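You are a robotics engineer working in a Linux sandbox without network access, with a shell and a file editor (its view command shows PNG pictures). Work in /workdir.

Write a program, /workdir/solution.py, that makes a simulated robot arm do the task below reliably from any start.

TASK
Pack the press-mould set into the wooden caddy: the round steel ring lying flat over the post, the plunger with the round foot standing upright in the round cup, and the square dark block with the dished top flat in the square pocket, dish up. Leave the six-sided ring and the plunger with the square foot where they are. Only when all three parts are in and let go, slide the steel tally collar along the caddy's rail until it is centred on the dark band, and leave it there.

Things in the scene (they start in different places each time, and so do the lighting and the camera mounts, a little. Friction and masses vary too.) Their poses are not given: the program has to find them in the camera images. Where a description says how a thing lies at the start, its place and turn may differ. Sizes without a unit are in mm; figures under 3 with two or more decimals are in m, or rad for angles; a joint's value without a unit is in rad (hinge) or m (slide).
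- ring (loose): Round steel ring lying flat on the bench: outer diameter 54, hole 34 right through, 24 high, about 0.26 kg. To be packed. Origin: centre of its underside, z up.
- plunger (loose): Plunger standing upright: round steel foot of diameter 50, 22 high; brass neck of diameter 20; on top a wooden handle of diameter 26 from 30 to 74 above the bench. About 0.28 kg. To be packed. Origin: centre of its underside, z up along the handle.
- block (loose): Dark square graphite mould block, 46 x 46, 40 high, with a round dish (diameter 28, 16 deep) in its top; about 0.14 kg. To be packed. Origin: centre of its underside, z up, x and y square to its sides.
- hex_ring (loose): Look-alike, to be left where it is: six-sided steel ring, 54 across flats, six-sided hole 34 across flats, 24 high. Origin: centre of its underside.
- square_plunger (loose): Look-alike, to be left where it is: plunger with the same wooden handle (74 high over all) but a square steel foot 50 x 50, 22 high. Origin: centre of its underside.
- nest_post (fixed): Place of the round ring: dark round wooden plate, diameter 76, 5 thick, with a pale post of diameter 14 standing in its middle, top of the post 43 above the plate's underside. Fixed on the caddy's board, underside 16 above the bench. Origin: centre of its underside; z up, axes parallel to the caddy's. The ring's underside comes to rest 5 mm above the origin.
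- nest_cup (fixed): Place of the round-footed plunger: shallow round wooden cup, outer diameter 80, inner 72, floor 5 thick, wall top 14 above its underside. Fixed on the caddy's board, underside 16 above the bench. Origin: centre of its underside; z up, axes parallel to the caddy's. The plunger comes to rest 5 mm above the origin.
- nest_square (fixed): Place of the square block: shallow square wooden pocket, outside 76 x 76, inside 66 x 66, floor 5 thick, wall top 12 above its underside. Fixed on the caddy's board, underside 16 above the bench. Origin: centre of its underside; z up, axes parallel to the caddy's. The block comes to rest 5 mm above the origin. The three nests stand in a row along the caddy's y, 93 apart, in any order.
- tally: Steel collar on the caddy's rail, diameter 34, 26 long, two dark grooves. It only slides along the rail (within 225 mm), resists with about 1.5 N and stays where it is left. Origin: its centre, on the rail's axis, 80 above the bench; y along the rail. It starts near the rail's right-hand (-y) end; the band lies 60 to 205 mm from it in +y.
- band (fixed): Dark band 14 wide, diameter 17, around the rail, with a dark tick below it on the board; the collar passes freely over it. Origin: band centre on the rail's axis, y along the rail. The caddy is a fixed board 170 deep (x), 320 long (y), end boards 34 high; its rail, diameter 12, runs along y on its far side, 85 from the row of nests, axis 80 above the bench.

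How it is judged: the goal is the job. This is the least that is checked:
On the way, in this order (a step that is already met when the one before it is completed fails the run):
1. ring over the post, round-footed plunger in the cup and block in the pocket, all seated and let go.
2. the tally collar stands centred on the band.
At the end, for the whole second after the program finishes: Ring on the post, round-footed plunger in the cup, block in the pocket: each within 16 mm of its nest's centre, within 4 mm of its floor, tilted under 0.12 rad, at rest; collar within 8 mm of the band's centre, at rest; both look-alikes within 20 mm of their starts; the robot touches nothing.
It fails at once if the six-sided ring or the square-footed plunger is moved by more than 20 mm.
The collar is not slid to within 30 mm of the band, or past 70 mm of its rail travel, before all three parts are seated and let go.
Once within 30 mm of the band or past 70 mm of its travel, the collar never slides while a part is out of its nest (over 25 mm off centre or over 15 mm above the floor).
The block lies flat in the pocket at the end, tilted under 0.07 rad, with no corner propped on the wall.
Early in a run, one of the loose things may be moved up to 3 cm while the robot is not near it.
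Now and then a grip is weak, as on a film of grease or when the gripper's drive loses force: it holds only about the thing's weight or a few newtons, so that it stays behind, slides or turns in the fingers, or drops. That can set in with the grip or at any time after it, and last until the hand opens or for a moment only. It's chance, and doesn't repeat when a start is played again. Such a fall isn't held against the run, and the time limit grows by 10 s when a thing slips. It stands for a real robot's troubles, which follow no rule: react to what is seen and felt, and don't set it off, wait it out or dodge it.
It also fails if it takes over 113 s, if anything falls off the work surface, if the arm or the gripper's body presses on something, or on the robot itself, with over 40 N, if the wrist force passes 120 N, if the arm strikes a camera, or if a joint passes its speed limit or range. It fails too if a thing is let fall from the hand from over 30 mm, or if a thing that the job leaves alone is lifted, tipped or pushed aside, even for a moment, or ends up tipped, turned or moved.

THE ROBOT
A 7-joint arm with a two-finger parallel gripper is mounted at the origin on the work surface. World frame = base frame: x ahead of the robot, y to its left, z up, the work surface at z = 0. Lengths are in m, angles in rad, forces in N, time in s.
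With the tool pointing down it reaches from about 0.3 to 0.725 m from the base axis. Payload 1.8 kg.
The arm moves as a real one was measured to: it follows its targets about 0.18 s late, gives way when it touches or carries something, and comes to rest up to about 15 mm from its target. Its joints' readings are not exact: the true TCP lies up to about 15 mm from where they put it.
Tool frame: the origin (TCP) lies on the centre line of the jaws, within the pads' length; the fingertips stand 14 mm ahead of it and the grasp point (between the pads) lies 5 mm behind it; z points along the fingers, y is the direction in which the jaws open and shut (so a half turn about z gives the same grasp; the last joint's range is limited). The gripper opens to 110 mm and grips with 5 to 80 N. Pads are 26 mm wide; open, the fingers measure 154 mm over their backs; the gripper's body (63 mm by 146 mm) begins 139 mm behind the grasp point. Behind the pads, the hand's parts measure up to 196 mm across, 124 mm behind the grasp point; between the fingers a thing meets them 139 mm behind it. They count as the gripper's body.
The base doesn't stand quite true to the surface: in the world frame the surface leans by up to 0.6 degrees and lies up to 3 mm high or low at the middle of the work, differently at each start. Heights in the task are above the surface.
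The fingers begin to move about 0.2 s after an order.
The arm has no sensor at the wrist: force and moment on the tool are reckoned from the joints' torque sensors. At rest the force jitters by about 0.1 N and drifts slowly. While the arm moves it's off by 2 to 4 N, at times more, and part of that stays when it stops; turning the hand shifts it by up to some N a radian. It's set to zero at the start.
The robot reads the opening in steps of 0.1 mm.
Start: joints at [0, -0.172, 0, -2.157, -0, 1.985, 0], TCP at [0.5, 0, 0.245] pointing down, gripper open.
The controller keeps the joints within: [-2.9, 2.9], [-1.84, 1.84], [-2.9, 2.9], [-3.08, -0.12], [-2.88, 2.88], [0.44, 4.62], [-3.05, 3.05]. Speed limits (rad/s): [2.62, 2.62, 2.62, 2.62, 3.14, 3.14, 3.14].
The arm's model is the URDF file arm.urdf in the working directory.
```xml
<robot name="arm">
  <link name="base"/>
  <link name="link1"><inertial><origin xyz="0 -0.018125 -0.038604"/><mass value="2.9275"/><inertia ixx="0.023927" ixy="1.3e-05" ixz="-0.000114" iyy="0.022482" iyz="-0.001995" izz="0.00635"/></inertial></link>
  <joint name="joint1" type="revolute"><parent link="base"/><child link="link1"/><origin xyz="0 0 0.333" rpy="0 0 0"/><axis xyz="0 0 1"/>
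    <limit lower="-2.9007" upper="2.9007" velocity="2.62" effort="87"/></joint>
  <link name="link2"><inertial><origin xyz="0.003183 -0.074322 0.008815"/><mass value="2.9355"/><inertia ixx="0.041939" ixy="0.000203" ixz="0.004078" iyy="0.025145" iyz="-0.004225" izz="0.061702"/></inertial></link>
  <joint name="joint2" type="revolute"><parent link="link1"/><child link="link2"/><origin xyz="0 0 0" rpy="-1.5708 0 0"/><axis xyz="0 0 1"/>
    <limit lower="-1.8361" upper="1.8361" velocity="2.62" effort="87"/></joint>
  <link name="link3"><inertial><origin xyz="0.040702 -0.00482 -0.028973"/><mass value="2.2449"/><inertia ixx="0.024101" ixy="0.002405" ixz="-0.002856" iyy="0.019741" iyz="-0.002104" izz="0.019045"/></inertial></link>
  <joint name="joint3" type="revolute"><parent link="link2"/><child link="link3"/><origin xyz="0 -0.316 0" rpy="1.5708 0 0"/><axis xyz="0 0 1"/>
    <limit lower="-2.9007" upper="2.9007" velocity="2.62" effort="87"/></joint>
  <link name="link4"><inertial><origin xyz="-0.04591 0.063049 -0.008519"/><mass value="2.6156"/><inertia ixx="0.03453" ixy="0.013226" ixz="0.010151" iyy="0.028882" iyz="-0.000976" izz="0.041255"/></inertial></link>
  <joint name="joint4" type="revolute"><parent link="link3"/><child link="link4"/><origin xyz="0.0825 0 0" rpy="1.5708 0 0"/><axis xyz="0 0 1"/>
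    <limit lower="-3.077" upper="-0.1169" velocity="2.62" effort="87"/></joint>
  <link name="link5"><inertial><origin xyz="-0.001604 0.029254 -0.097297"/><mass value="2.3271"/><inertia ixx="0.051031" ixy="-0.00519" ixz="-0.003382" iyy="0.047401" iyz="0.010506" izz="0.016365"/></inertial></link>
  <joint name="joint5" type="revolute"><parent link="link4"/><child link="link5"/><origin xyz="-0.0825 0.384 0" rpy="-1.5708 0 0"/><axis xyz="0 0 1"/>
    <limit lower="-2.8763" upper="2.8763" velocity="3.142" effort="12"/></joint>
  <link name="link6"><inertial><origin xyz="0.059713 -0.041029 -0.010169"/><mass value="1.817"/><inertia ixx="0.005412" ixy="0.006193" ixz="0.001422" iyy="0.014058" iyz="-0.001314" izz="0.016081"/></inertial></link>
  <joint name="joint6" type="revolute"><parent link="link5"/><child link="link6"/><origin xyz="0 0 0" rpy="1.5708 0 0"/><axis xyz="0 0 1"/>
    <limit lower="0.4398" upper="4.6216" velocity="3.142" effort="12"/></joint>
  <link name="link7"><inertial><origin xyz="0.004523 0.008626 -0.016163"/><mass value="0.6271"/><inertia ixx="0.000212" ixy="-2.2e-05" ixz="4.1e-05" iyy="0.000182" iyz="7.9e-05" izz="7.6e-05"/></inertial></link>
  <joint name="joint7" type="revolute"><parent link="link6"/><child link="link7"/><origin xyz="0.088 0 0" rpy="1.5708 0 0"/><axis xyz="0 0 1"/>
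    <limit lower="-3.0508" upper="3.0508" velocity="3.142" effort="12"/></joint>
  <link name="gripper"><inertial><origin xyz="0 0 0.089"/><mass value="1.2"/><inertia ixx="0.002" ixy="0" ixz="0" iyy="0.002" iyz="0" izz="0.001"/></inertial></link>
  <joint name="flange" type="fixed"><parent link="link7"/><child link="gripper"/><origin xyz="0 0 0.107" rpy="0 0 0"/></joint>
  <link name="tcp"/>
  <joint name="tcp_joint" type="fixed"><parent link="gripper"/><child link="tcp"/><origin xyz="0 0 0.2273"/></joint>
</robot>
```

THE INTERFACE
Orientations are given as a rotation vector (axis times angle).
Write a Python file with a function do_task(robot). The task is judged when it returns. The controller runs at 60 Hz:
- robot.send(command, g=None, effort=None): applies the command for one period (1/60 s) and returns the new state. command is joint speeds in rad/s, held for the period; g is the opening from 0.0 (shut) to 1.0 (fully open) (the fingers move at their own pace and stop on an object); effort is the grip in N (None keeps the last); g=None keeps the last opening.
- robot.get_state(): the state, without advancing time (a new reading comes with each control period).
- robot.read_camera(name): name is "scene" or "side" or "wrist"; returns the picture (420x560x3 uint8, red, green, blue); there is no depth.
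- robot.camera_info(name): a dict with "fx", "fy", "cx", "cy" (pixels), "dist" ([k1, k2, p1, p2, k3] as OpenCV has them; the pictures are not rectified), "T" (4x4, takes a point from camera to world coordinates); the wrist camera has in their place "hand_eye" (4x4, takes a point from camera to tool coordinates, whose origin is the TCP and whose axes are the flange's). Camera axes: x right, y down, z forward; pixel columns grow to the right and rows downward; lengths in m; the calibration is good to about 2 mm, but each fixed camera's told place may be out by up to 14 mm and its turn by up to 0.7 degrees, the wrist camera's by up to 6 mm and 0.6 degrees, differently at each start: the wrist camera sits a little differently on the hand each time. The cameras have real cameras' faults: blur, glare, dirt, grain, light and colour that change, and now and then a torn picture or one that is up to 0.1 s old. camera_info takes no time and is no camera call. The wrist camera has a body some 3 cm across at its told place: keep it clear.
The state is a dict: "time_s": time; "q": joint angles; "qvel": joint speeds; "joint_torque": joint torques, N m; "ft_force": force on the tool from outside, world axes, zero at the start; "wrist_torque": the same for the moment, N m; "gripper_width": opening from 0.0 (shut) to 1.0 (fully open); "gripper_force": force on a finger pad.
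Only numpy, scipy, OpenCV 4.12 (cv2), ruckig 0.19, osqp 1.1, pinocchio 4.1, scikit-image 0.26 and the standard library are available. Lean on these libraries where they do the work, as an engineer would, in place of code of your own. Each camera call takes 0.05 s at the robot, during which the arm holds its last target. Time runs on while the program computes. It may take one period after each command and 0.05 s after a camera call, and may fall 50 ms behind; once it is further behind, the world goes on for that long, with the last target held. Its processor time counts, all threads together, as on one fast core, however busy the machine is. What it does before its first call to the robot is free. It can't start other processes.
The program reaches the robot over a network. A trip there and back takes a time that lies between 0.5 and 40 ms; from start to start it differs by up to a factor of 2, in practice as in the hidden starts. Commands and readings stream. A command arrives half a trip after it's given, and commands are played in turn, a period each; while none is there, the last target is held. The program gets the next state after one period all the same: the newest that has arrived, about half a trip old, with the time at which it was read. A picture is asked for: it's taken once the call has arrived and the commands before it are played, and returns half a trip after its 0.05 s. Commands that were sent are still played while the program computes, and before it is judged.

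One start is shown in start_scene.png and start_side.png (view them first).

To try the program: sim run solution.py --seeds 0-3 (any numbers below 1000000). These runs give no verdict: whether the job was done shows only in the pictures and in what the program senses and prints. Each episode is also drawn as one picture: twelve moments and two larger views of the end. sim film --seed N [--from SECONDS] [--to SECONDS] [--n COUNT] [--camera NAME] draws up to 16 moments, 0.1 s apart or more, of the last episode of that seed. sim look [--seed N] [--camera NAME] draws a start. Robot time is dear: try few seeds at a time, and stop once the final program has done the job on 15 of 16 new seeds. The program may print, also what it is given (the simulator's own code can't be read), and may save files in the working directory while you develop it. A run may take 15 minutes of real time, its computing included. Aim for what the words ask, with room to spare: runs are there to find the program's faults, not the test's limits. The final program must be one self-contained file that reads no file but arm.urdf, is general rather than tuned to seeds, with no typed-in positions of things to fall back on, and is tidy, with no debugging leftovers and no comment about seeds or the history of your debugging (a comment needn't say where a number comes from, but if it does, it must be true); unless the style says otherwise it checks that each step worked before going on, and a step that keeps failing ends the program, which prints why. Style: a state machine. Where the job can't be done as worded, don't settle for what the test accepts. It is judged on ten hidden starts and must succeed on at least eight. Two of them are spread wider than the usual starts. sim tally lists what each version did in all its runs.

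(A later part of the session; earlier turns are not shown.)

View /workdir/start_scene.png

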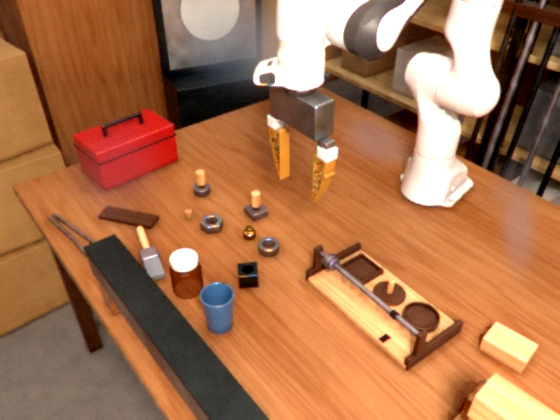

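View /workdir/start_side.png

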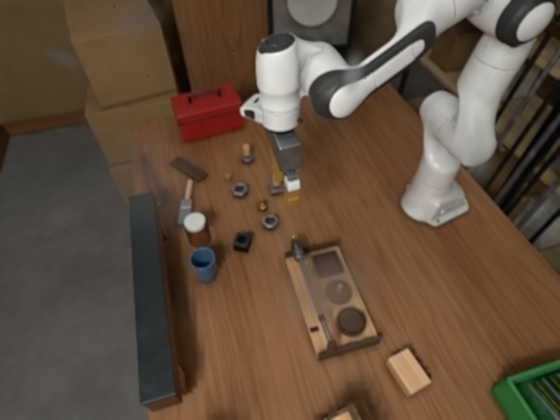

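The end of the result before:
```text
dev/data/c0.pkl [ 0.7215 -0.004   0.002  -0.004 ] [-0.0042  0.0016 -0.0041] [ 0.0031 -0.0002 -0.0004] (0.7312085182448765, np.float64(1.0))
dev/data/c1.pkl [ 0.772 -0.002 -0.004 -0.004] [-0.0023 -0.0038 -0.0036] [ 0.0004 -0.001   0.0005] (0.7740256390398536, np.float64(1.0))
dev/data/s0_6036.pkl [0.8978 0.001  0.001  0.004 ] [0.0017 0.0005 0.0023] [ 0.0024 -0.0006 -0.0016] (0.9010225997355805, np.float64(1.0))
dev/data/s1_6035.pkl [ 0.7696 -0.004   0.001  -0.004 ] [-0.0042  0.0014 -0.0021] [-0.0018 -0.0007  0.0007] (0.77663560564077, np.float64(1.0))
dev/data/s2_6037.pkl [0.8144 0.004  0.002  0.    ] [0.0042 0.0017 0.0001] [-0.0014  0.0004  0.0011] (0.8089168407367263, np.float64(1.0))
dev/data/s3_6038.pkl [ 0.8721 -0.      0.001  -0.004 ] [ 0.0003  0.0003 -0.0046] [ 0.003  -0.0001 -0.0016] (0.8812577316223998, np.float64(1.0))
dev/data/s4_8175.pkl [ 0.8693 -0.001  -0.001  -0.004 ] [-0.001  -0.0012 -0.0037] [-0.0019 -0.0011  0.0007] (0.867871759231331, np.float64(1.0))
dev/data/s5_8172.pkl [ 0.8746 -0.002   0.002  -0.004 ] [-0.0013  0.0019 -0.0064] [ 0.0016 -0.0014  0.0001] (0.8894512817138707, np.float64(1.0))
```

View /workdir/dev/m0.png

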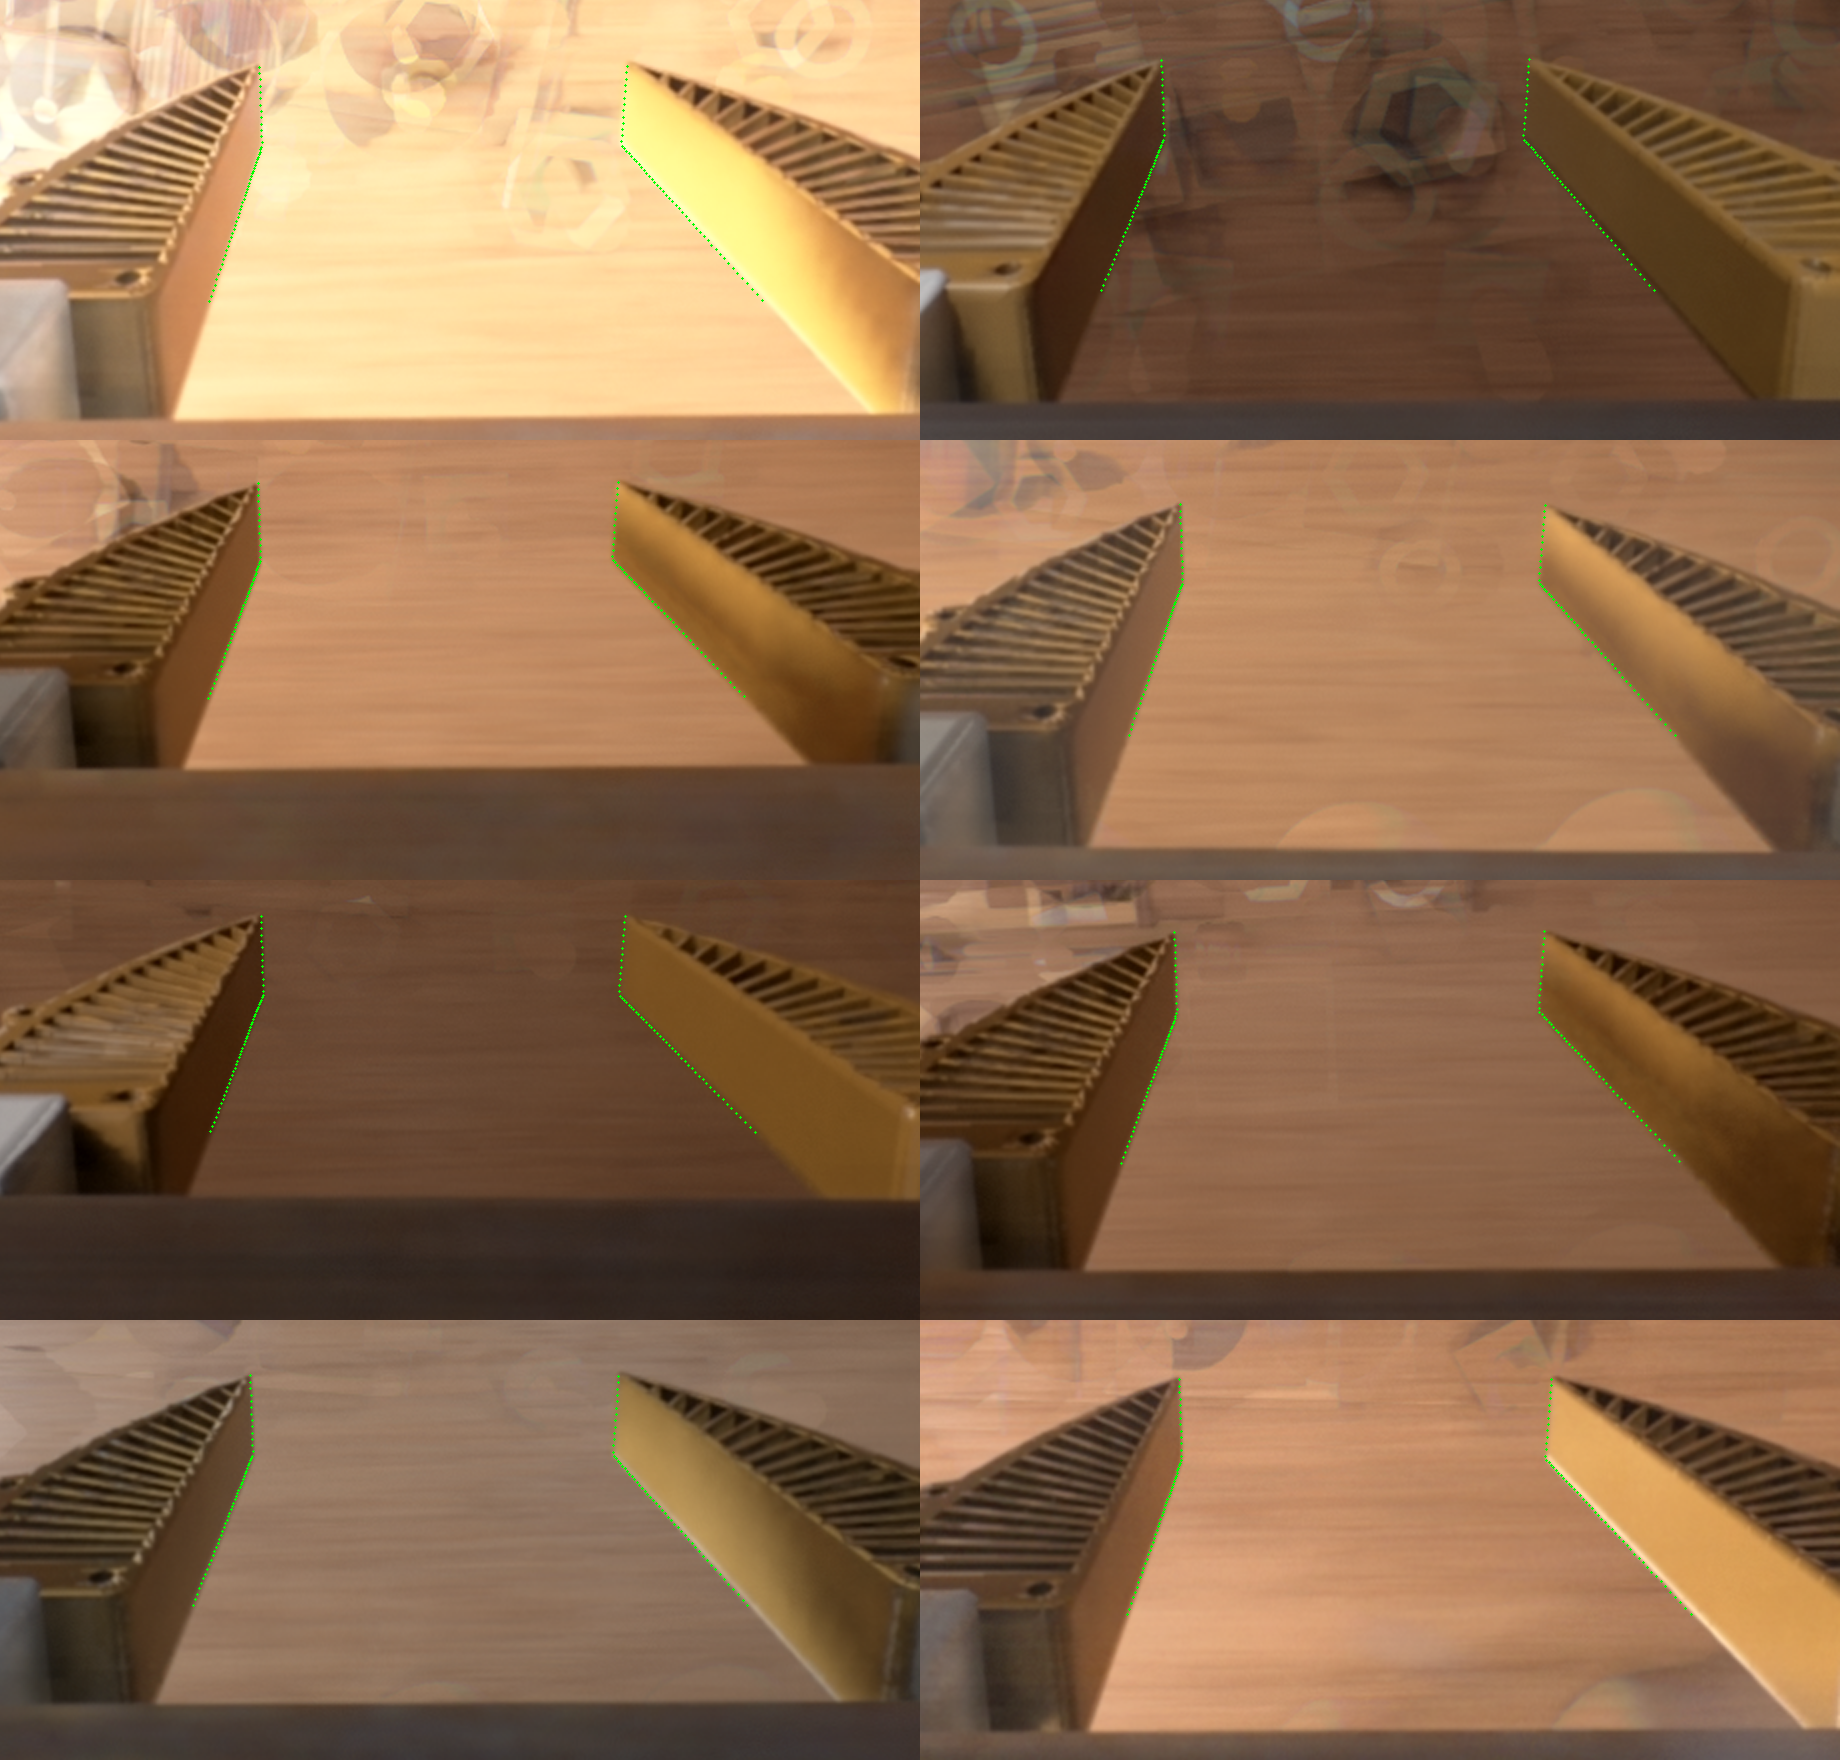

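```bash
cd /workdir; sed -i 's/self.clear\[4:385, 4:-4\]/self.clear[4:350, 4:-4]/' dev/src/3_vision.py; cat >> dev/src/3_vision.py <<'EOF'
def calibrate_hand_eye(camera, views):
    """Correct the camera's told place on the hand by where it sees the open fingers. Returns the match."""
    still = View(camera, np.median([view.picture for view in views], axis=0).astype(np.uint8), np.eye(4), MAX_OPENING)
    still.clear[:] = 1
    fingers = finger_shape(MAX_OPENING)
    shifts = np.arange(-0.009, 0.0091, 0.001)
    guess = max((frame([x, y, z]) for x in shifts for y in shifts for z in (-0.004, 0.002)),
                key=lambda pose: still.match(fingers, pose)[0])
    seen = fit(fingers, guess, [still], [0.004] * 3 + [0.004] * 3)
    score = still.match(fingers, seen)[0]
    camera.hand_eye = np.linalg.inv(seen) @ camera.hand_eye
    for view in views:
        view.mask_hand()
    return score


EOF
cat > dev/t2.py <<'EOF'
exec(open('dev/lib.py').read())
ims=[]
for f in FILES:
    cam,vs=load(f); t=time.time(); calibrate_hand_eye(cam,vs[:6]); [v.mask_hand() for v in vs]; t1=time.time()
    g=Grid((.2,-.2),(.8,.55),.003)
    c=[(s,p,i) for i,v in enumerate(vs[:6]) for s,p in Scan(v,g,0).best(ANY_CADDY,1,np.arange(-.72,.73,.06))]
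    c.sort(key=lambda x:-x[0]); t2=time.time()
    print(f,[(round(float(s),2),i,p[:2,3]) for s,p,i in c[:3]])
    s,p,i=c[0]
    r=[]
    for o,sh in CADDIES.items():
        q=fit(sh,p,[vs[i]],[.01,.01,.01,.01,.01,.05],(8,6,4,3,2)); r.append((vs[i].match(sh,q)[0],o,q))
    r.sort(key=lambda x:-x[0]); print([round(x[0],2) for x in r],r[0][1],t1-t,t2-t1,time.time()-t2)
    _,o,q=r[0]; sh=CADDIES[o]
    for v in vs:
        if v.match(sh,q)[1]>.4:
            w=fit(sh,q,[v],[.01,.01,.01,.01,.01,.05],(8,6,4,3,2,2)); print('  ',v.tool[:3,3],round(yaw_of(v.tool),1),np.round(v.match(sh,w),2),w[:3,3]*1e3,pin.log3(w[:3,:3]))
    ims.append(draw(vs[i],[(sh,q)])[:560])
tile(ims,2,'dev/m0.png')
EOF
python3 dev/t2.py
```

View /workdir/dev/m0.png

```text
dev/data/c0.pkl [(0.63, 4, array([0.467, 0.292])), (0.56, 5, array([0.461, 0.295])), (0.35, 0, array([0.461, 0.28 ]))]
[0.62, 0.54, 0.5, 0.45, 0.45, 0.45] ('ring', 'plunger', 'block') 0.11370611190795898 0.8753213882446289 0.0914301872253418
   [0.5004 0.     0.246 ] 0.0 [0.33 0.6 ] [462.9731 290.7742   2.6421] [-0.008   0.0065 -0.1827]
   [0.4741 0.2004 0.2482] 0.0 [0.65 0.98] [464.6895 290.6215  -2.0571] [-0.019  -0.0081 -0.1843]
   [0.4714 0.1993 0.1369] 0.0 [0.62 0.88] [462.7438 292.5693   0.0816] [-0.0248 -0.0044 -0.1874]
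   [0.4995 0.2033 0.1957] 1.3 [0.74 0.73] [464.2309 290.1613   3.9188] [-0.0164 -0.0016 -0.1875]
   [0.4995 0.2    0.1954] -1.3 [0.64 0.69] [465.1883 291.4242   5.7232] [-0.0029  0.0006 -0.1861]
dev/data/c1.pkl [(0.48, 4, array([0.395, 0.241])), (0.38, 5, array([0.392, 0.241])), (0.24, 0, array([0.389, 0.226]))]
[0.77, 0.69, 0.67, 0.65, 0.64, 0.6] ('plunger', 'block', 'ring') 0.10631036758422852 0.8444821834564209 0.0802764892578125
   [0.5004 0.     0.246 ] -0.0 [0.29 0.49] [391.285  241.7475  -2.2087] [-0.0007 -0.0038  0.2   ]
   [0.4741 0.2004 0.2482] 0.0 [0.77 0.75] [394.2427 240.0403   3.4672] [ 0.0006 -0.003   0.2018]
   [0.4714 0.1993 0.1369] 0.0 [0.75 0.68] [391.3922 242.3819   2.5145] [-0.0003 -0.003   0.2079]
   [0.4995 0.2033 0.1957] 1.3 [0.78 0.84] [393.4913 238.4656   1.1623] [-0.0101  0.0018  0.2047]
   [0.4995 0.2    0.1954] -1.3 [0.78 0.66] [394.0813 240.6138   1.3286] [ 0.0012 -0.0014  0.2039]
dev/data/s0_6036.pkl [(0.59, 4, array([0.458, 0.304])), (0.53, 5, array([0.458, 0.292])), (0.47, 3, array([0.449, 0.286]))]
[0.69, 0.63, 0.62, 0.57, 0.56, 0.56] ('plunger', 'block', 'ring') 0.11183953285217285 0.8700523376464844 0.08922719955444336
   [0.5004 0.     0.246 ] 0.0 [0.51 0.47] [451.0341 308.0205  -4.9715] [ 0.0115  0.0229 -0.1423]
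   [0.3808 0.0196 0.2937] 0.0 [0.45 0.62] [456.3583 302.4101   2.6459] [ 0.0036  0.0094 -0.1538]
   [0.3787 0.2393 0.2945] 0.0 [0.72 0.95] [457.9251 305.2028   7.5508] [-0.0026  0.0089 -0.1497]
   [0.5206 0.1503 0.294 ] -0.0 [0.62 0.89] [454.3691 301.9646   0.0936] [ 0.004   0.0033 -0.1504]
   [0.4593 0.1996 0.1748] 1.2 [0.77 0.57] [454.4823 302.927    6.9337] [-0.0012  0.0152 -0.1379]
dev/data/s1_6035.pkl [(0.59, 5, array([0.494, 0.208])), (0.57, 4, array([0.494, 0.217])), (0.52, 3, array([0.488, 0.208]))]
[0.71, 0.63, 0.62, 0.56, 0.55, 0.55] ('block', 'plunger', 'ring') 0.10743832588195801 0.8746166229248047 0.09153413772583008
   [0.5004 0.     0.246 ] 0.0 [0.65 0.77] [486.0665 210.6059  -4.2007] [-0.0094  0.0127 -0.1331]
   [0.3808 0.0196 0.2937] 0.0 [0.68 0.82] [487.3361 211.2367   1.7414] [ 0.0007  0.0016 -0.1487]
   [0.3787 0.2393 0.2945] 0.0 [0.6  0.82] [493.5848 212.7887   0.839 ] [-0.0039  0.0069 -0.1447]
   [0.5206 0.1503 0.294 ] -0.0 [0.71 0.99] [491.5552 212.859   -2.1012] [-0.0061 -0.0013 -0.1484]
   [0.4593 0.1996 0.1748] 1.2 [0.63 0.75] [491.2732 214.0211   4.4659] [ 0.0009  0.0026 -0.1376]
dev/data/s2_6037.pkl [(0.7, 0, array([0.524, 0.142])), (0.69, 5, array([0.53 , 0.145])), (0.65, 3, array([0.524, 0.145]))]
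[0.75, 0.68, 0.65, 0.63, 0.62, 0.6] ('ring', 'plunger', 'block') 0.11323070526123047 0.8899619579315186 0.08712363243103027
   [0.5004 0.     0.246 ] 0.0 [0.75 0.94] [523.7932 144.6503   2.5605] [-0.0011  0.0033 -0.0642]
   [ 0.5206 -0.2201  0.2939] -0.0 [0.41 0.54] [519.6398 148.2042  -5.8399] [-0.0004  0.0045 -0.0259]
   [0.3808 0.0196 0.2937] 0.0 [0.85 0.68] [524.7694 144.8013   8.007 ] [-0.0123  0.0048 -0.0687]
   [0.3787 0.2393 0.2945] 0.0 [0.59 0.7 ] [524.1859 145.5811   3.1553] [ 0.002   0.0044 -0.0796]
   [0.5206 0.1503 0.294 ] -0.0 [0.66 0.99] [527.9494 143.6918   3.0348] [-0.0022 -0.0135 -0.0526]
   [0.4593 0.1996 0.1748] 1.2 [0.56 0.77] [523.597  144.6479   0.9639] [ 0.0098  0.0022 -0.0668]
   [ 0.5504 -0.1494  0.154 ] 0.6 [0.71 0.44] [518.7941 140.8395   3.9897] [-0.008   0.0055 -0.0592]
dev/data/s3_6038.pkl [(0.67, 4, array([0.386, 0.292])), (0.5, 3, array([0.377, 0.28 ])), (0.32, 5, array([0.383, 0.283]))]
[0.73, 0.66, 0.64, 0.6, 0.58, 0.56] ('block', 'ring', 'plunger') 0.10991549491882324 0.898120641708374 0.0884406566619873
   [0.5004 0.     0.246 ] -0.0 [0.32 0.45] [382.1227 295.2275  -4.8193] [-0.0068 -0.0057  0.0493]
   [0.3808 0.0196 0.2937] 0.0 [0.29 0.71] [383.3944 292.2042   1.5154] [-0.012   0.0024  0.0465]
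   [0.3787 0.2393 0.2945] 0.0 [0.74 1.  ] [384.7786 295.1556  -0.7992] [-0.0072 -0.0054  0.0474]
   [0.5206 0.1503 0.294 ] -0.0 [0.52 0.64] [379.6582 292.2382  -7.6592] [-0.0088 -0.0023  0.0503]
   [0.4593 0.1996 0.1748] 1.2 [0.7  0.74] [381.0912 291.4957  -1.3511] [-0.0128  0.0127  0.0547]
dev/data/s4_8175.pkl [(0.65, 5, array([0.515, 0.286])), (0.59, 4, array([0.518, 0.295])), (0.43, 3, array([0.509, 0.283]))]
[0.68, 0.61, 0.59, 0.57, 0.57, 0.56] ('block', 'ring', 'plunger') 0.11089849472045898 0.8978619575500488 0.08831596374511719
   [0.5004 0.     0.246 ] -0.0 [0.6  0.59] [509.2506 284.8035   4.6865] [-0.0106  0.0084 -0.0665]
   [0.3808 0.0196 0.2937] 0.0 [0.78 0.54] [508.8136 286.7017   6.6675] [-0.0122 -0.001  -0.0822]
   [0.3787 0.2393 0.2945] 0.0 [0.51 0.69] [516.7411 285.566   -1.5851] [-0.0081  0.0022 -0.0841]
   [0.5206 0.1503 0.294 ] -0.0 [0.68 0.99] [513.5525 286.0075  -1.0705] [-0.0149  0.0015 -0.0871]
   [0.4593 0.1996 0.1748] 1.2 [0.55 0.66] [513.053  289.3579   3.2759] [-0.0079  0.0065 -0.0689]
dev/data/s5_8172.pkl [(0.59, 4, array([0.512, 0.148])), (0.58, 3, array([0.497, 0.142])), (0.58, 0, array([0.5  , 0.139]))]
[0.68, 0.57, 0.52, 0.45, 0.44, 0.43] ('block', 'plunger', 'ring') 0.11061978340148926 0.9097669124603271 0.0789039134979248
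   [0.5004 0.     0.246 ] 0.0 [0.23 0.92] [509.9849 148.1693  12.769 ] [-0.0119  0.0002  0.0019]
   [ 0.5206 -0.2201  0.2939] -0.0 [0.17 0.43] [508.5805 148.5702  10.5179] [-0.0059 -0.0049  0.0141]
   [0.3808 0.0196 0.2937] 0.0 [0.29 0.7 ] [509.5416 150.0117   9.9259] [-0.0026 -0.0047  0.0063]
   [0.3787 0.2393 0.2945] 0.0 [0.7  0.69] [510.3266 150.486   10.8216] [-0.0107 -0.0105  0.0018]
   [0.5206 0.1503 0.294 ] -0.0 [0.49 0.98] [508.8009 146.3846   4.6815] [-0.0043 -0.0021  0.0138]
   [0.4593 0.1996 0.1748] 1.2 [0.68 0.73] [508.0146 148.8613   8.1141] [-0.007  -0.0075  0.0209]
```

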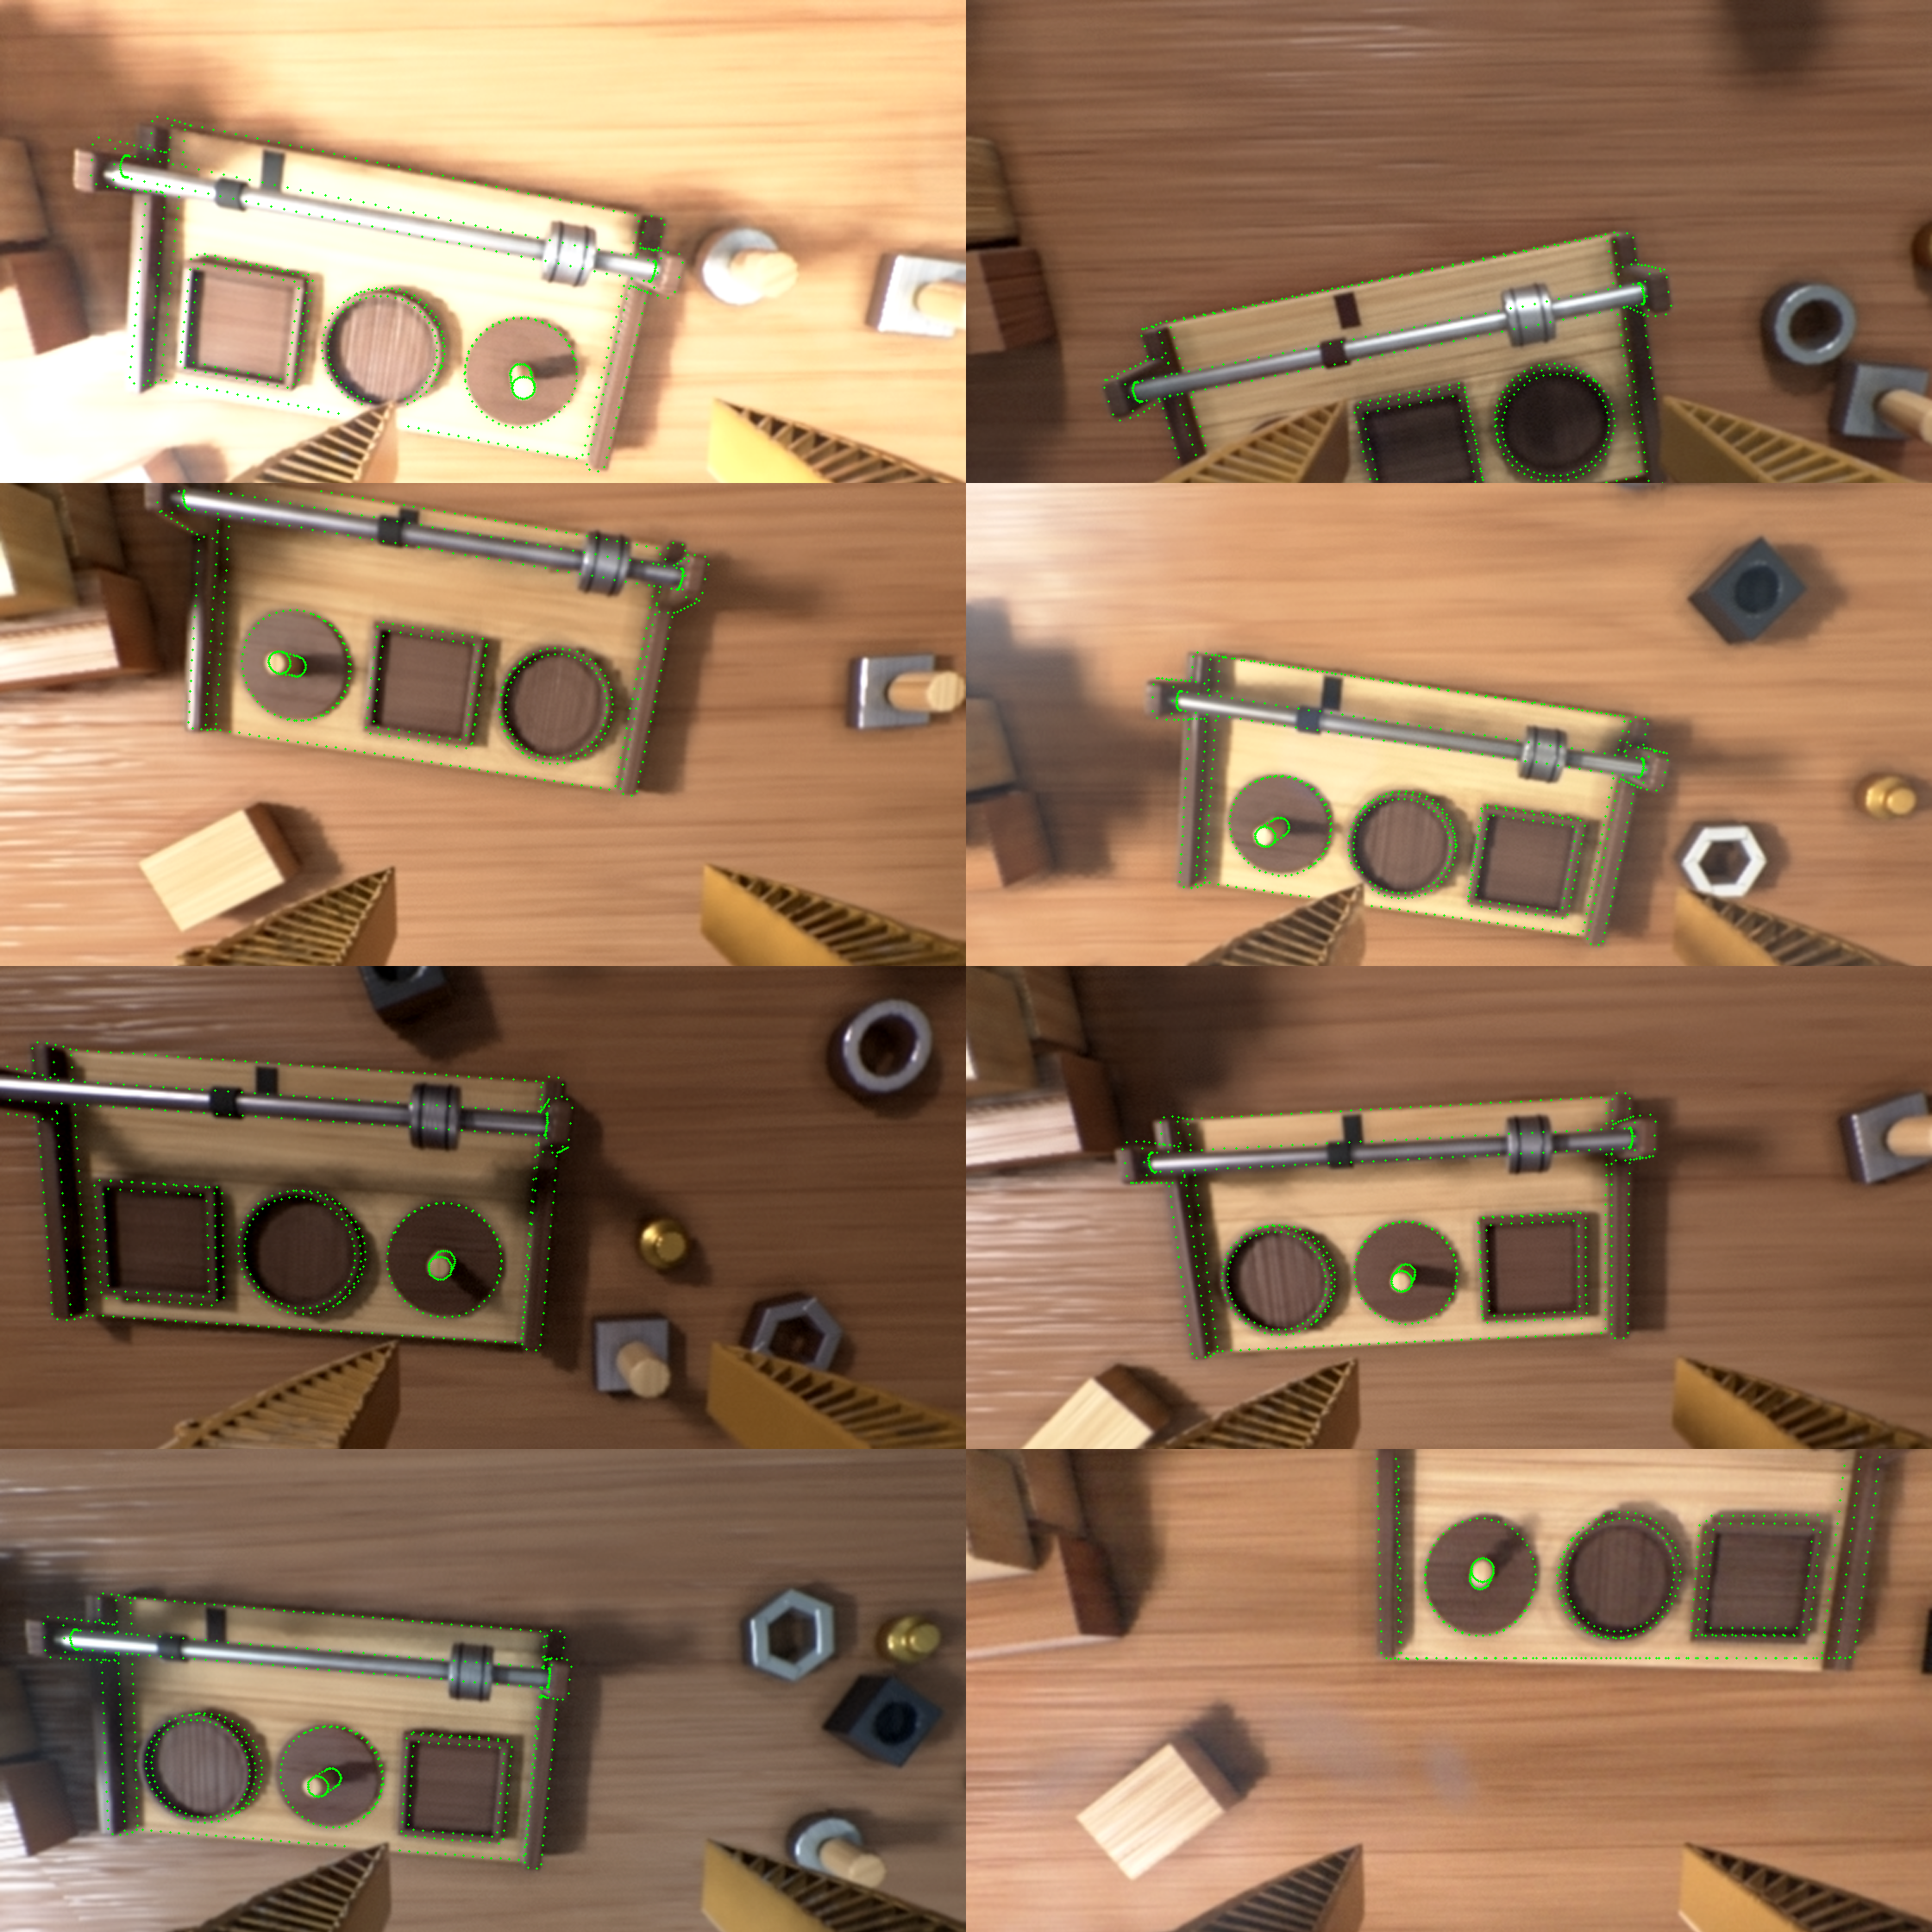

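```bash
cd /workdir; python3 - <<'EOF'
p='dev/src/3_vision.py';s=open(p).read()
a=s.index('def fit(');b=s.index('def agreement(')
s=s[:a]+'''def _edge_evidence(shape, pose, views, reach):
    """For each edge point in sight: how far it moves along its normal (pixels) as the shape moves along
    and about its axes, and how much of an edge there is at each half pixel within reach."""
    steps = np.arange(-reach, reach + 0.1, 0.5)
    jacobians, merits = [np.zeros((0, 6))], [np.zeros((0, len(steps)))]
    for view in views:
        points, pixels, normals, _ = view.outline(shape, pose)
        if len(points) < 8:
            continue
        aligned, total = view.profiles(pixels, normals, steps)
        peak = np.zeros_like(aligned)
        peak[:, 1:-1] = (aligned[:, 1:-1] >= aligned[:, :-2]) & (aligned[:, 1:-1] > aligned[:, 2:])
        merits.append(peak * np.maximum(aligned, 0) / (total + (1.5 * EDGE_FLOOR) ** 2))
        shifts = np.stack([np.sum((view.project(apply(pose, points + 1e-4 * axis)) - pixels) * normals, axis=1)
                           for axis in np.eye(3)], axis=1) / 1e-4
        jacobians.append(np.hstack([shifts, np.cross(points, shifts)]))
    return np.vstack(jacobians), np.vstack(merits), steps


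def _coarse_step(jac, merit, steps):
    """Cross-entropy search for the step, in units of sigma, that lays the most points on edges."""
    keep = slice(None, None, 1 + len(jac) // 400)
    jac, merit = jac[keep], merit[keep].astype(np.float32)
    rng, mean, spread, rows = np.random.default_rng(0), np.zeros(6), np.eye(6), np.arange(len(jac))
    for blur in (4.0, 3.0, 2.5, 2.0, 1.6, 1.4):
        bell = np.exp(-0.5 * (np.arange(-9, 10) / blur) ** 2).astype(np.float32)
        soft = cv2.filter2D(merit, -1, bell[None], borderType=cv2.BORDER_CONSTANT)
        soft[:, [0, -1]] = 0
        trials = mean + rng.standard_normal((500, 6)) @ np.linalg.cholesky(spread).T
        columns = np.clip(2 * (trials @ jac.T - steps[0]) + 0.5, 0, len(steps) - 1).astype(int)
        worth = soft[rows, columns].mean(axis=1) - 0.004 * np.sum(trials ** 2, axis=1)
        elite = trials[np.argsort(-worth)[:25]]
        mean, spread = elite.mean(axis=0), 1.3 * np.cov(elite.T) + 1e-4 * np.eye(6)
    return elite[0]


def fit(shape, pose, views, sigma, reach=12):
    """Lay the shape's edges on the pictures'. sigma is how far the pose may be out along and about its axes."""
    sigma = np.array(sigma, float)
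    jac, merit, steps = _edge_evidence(shape, pose, views, reach)
    if len(jac) == 0:
        return pose
    moved = _coarse_step(jac * sigma, merit, steps)
    pose = pose @ pin.exp6(moved * sigma).homogeneous
    for near in (3.0, 2.0, 2.0):
        jac, merit, steps = _edge_evidence(shape, pose, views, near)
        merit, jac = merit * np.exp(-(1.5 * steps / near) ** 2), jac * sigma
        weight, gap = merit.max(axis=1) / 2, steps[merit.argmax(axis=1)]
        step = np.linalg.solve(np.eye(6) + jac.T * weight @ jac, jac.T @ (weight * gap) - moved)
        moved += step
        pose = pose @ pin.exp6(step * sigma).homogeneous
    return pose


'''+s[b:]
open(p,'w').write(s)
p='dev/src/2_shapes.py';s=open(p).read()
s=s.replace("count = max(2, round(length / spacing))","count = max(1, round(length / spacing))")
s=s.replace("count = sides or 24","count = sides or 4 * round(2 + across / 8)")
open(p,'w').write(s)
EOF
sed -i 's/,(8,6,4,3,2))/)/; s/,(8,6,4,3,2,2))/)/; s/\[.01,.01,.01,.01,.01,.05\]/[.005,.005,.006,.008,.008,.025]/g' dev/t2.py; python3 dev/t2.py
```

```text
dev/data/c0.pkl [(0.63, 4, array([0.467, 0.289])), (0.56, 5, array([0.464, 0.292])), (0.35, 0, array([0.458, 0.283]))]
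[0.69, 0.64, 0.58, 0.56, 0.55, 0.53] ('ring', 'plunger', 'block') 0.13561511039733887 1.0655992031097412 0.16429471969604492
   [0.5004 0.     0.246 ] 0.0 [0.63 0.59] [454.2654 289.638   -4.7146] [ 0.0062 -0.0001 -0.1715]
   [0.4741 0.2004 0.2482] 0.0 [0.7  0.98] [463.928  292.8608   5.816 ] [ 0.0193 -0.0029 -0.1699]
   [0.4714 0.1993 0.1369] 0.0 [0.62 0.86] [460.6133 295.8083   2.194 ] [ 0.0142 -0.0057 -0.1648]
   [0.4995 0.2033 0.1957] 1.3 [0.77 0.72] [462.3966 290.7874   5.1143] [-0.0086  0.0063 -0.1688]
   [0.4995 0.2    0.1954] -1.3 [0.68 0.64] [463.5253 292.1537   5.1831] [ 0.0075 -0.0048 -0.1748]
dev/data/c1.pkl [(0.49, 4, array([0.398, 0.241])), (0.38, 5, array([0.392, 0.241])), (0.24, 0, array([0.389, 0.226]))]
[0.78, 0.75, 0.7, 0.67, 0.66, 0.65] ('plunger', 'block', 'ring') 0.12613773345947266 1.1049039363861084 0.13734817504882812
   [0.5004 0.     0.246 ] -0.0 [0.78 0.5 ] [385.5585 232.8237  -2.6572] [-0.0038  0.0074  0.2031]
   [0.4741 0.2004 0.2482] 0.0 [0.79 0.79] [394.1436 240.0847   2.2048] [0.0049 0.0005 0.2014]
   [0.4714 0.1993 0.1369] 0.0 [0.75 0.7 ] [390.5778 242.6062   0.5278] [0.0035 0.002  0.2083]
   [0.4995 0.2033 0.1957] 1.3 [0.78 0.85] [393.524  238.5724   1.1794] [-0.0099  0.0017  0.2057]
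   [0.4995 0.2    0.1954] -1.3 [0.8  0.69] [394.088  240.2105   1.2816] [-0.0002 -0.0004  0.2049]
dev/data/s0_6036.pkl [(0.59, 4, array([0.458, 0.304])), (0.54, 5, array([0.458, 0.292])), (0.5, 3, array([0.449, 0.286]))]
[0.74, 0.7, 0.64, 0.63, 0.62, 0.61] ('plunger', 'block', 'ring') 0.14024043083190918 1.0325114727020264 0.12382125854492188
   [0.5004 0.     0.246 ] 0.0 [0.67 0.51] [445.811  305.3431  -8.681 ] [ 0.0041  0.0101 -0.1474]
   [0.3808 0.0196 0.2937] 0.0 [0.78 0.7 ] [448.6596 298.4208  -1.66  ] [ 0.0011  0.0165 -0.1444]
   [0.3787 0.2393 0.2945] 0.0 [0.74 0.95] [458.3835 306.3235   6.1767] [ 0.0099  0.0103 -0.1437]
   [0.5206 0.1503 0.294 ] -0.0 [0.74 0.88] [453.8991 298.6692  -0.6034] [ 0.0145  0.0049 -0.1524]
   [0.4593 0.1996 0.1748] 1.2 [0.78 0.64] [454.178  303.049    2.8862] [ 0.0038  0.0119 -0.1351]
dev/data/s1_6035.pkl [(0.6, 5, array([0.494, 0.208])), (0.57, 4, array([0.494, 0.217])), (0.53, 3, array([0.488, 0.208]))]
[0.74, 0.68, 0.63, 0.62, 0.62, 0.58] ('block', 'plunger', 'ring') 0.12836861610412598 1.050445318222046 0.1439495086669922
   [0.5004 0.     0.246 ] 0.0 [0.7  0.77] [484.6643 211.9523  -4.9643] [ 0.0017 -0.0007 -0.1457]
   [0.3808 0.0196 0.2937] 0.0 [0.68 0.82] [487.5455 211.8494   1.8033] [ 0.0071 -0.0011 -0.1462]
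   [0.3787 0.2393 0.2945] 0.0 [0.68 0.81] [494.3216 216.1513  10.067 ] [ 0.0176  0.0049 -0.1458]
   [0.5206 0.1503 0.294 ] -0.0 [0.73 0.98] [491.9022 213.6385  -0.2013] [ 0.0102 -0.004  -0.148 ]
   [0.4593 0.1996 0.1748] 1.2 [0.77 0.77] [492.3926 218.1347   4.1961] [-0.0106 -0.0063 -0.1427]
dev/data/s2_6037.pkl [(0.71, 0, array([0.524, 0.142])), (0.69, 5, array([0.53 , 0.145])), (0.66, 3, array([0.524, 0.145]))]
[0.78, 0.72, 0.67, 0.65, 0.64, 0.62] ('ring', 'plunger', 'block') 0.1311178207397461 1.0205163955688477 0.11831092834472656
   [0.5004 0.     0.246 ] 0.0 [0.78 0.96] [523.4871 144.6554   2.9101] [ 0.0044  0.0029 -0.0642]
   [ 0.5206 -0.2201  0.2939] -0.0 [0.79 0.55] [515.4451 138.2619  -3.345 ] [ 0.009  -0.0021 -0.0778]
   [0.3808 0.0196 0.2937] 0.0 [0.83 0.69] [524.2338 143.48    10.9419] [ 0.0022 -0.0011 -0.0703]
   [0.3787 0.2393 0.2945] 0.0 [0.78 0.72] [533.3203 145.7507  -4.4856] [-0.0008 -0.0083 -0.0668]
   [0.5206 0.1503 0.294 ] -0.0 [0.8  0.99] [530.5319 147.1134   7.529 ] [ 0.0013 -0.0046 -0.068 ]
   [0.4593 0.1996 0.1748] 1.2 [0.73 0.75] [528.7945 148.5307   4.8977] [ 0.0099 -0.003  -0.0622]
   [ 0.5504 -0.1494  0.154 ] 0.6 [0.71 0.42] [517.8775 141.2233   2.405 ] [-0.0029  0.0068 -0.0598]
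dev/data/s3_6038.pkl [(0.67, 4, array([0.386, 0.292])), (0.5, 3, array([0.377, 0.277])), (0.32, 5, array([0.386, 0.283]))]
[0.77, 0.72, 0.7, 0.66, 0.64, 0.63] ('block', 'ring', 'plunger') 0.13047099113464355 1.0464305877685547 0.1374034881591797
   [0.5004 0.     0.246 ] -0.0 [0.62 0.41] [372.8475 291.5189  -9.5115] [ 0.0055 -0.0122  0.0483]
   [0.3808 0.0196 0.2937] 0.0 [0.77 0.73] [376.3736 287.3352  -5.8781] [-0.0008 -0.0031  0.0474]
   [0.3787 0.2393 0.2945] 0.0 [0.77 1.  ] [384.8324 295.3611  -1.8254] [ 0.0032 -0.0107  0.0497]
   [0.5206 0.1503 0.294 ] -0.0 [0.72 0.67] [382.3781 284.5944   0.509 ] [ 0.0086 -0.0198  0.0561]
   [0.4593 0.1996 0.1748] 1.2 [0.77 0.74] [380.7969 291.7702  -3.5236] [-0.0088 -0.0153  0.0541]
dev/data/s4_8175.pkl [(0.65, 5, array([0.515, 0.286])), (0.59, 4, array([0.518, 0.295])), (0.43, 3, array([0.509, 0.289]))]
[0.7, 0.68, 0.63, 0.63, 0.63, 0.61] ('block', 'ring', 'plunger') 0.12170720100402832 0.9844119548797607 0.21127724647521973
   [0.5004 0.     0.246 ] -0.0 [0.76 0.57] [505.9035 288.2674   0.1932] [ 0.009  -0.0005 -0.0862]
   [0.3808 0.0196 0.2937] 0.0 [0.77 0.53] [508.5654 288.2714   5.3267] [-0.0008 -0.0033 -0.0851]
   [0.3787 0.2393 0.2945] 0.0 [0.83 0.7 ] [517.8074 297.3384  14.2613] [ 0.0048 -0.0019 -0.0822]
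   [0.5206 0.1503 0.294 ] -0.0 [0.72 0.99] [514.35   289.3527   4.2425] [ 0.014  -0.0038 -0.0888]
   [0.4593 0.1996 0.1748] 1.2 [0.79 0.63] [513.4566 295.1052  10.3162] [-0.0017 -0.0008 -0.079 ]
dev/data/s5_8172.pkl [(0.6, 3, array([0.497, 0.139])), (0.59, 4, array([0.506, 0.148])), (0.58, 0, array([0.503, 0.136]))]
[0.76, 0.66, 0.64, 0.63, 0.61, 0.56] ('block', 'plunger', 'ring') 0.12585902214050293 1.0264079570770264 0.11723494529724121
   [0.5004 0.     0.246 ] 0.0 [0.65 0.95] [495.1126 141.1094   2.6272] [ 0.0013  0.0112 -0.0238]
   [ 0.5206 -0.2201  0.2939] -0.0 [0.52 0.51] [485.4039 146.2155  -2.8688] [-0.0012  0.0183 -0.0272]
   [0.3808 0.0196 0.2937] 0.0 [0.76 0.74] [496.2555 141.928    8.941 ] [-0.01    0.0196 -0.0234]
   [0.3787 0.2393 0.2945] 0.0 [0.58 0.72] [505.3584 140.6539  12.8617] [-0.0052  0.0112 -0.0247]
   [0.5206 0.1503 0.294 ] -0.0 [0.64 0.97] [502.6143 143.9392   1.9864] [ 0.0065  0.0126 -0.0268]
   [0.4593 0.1996 0.1748] 1.2 [0.7  0.74] [503.9057 148.1495   4.7078] [-0.0148  0.012  -0.0266]
   [ 0.5504 -0.1494  0.154 ] 0.6 [0.6  0.42] [488.0838 138.1085   1.3507] [-0.0178  0.0114 -0.0133]
```

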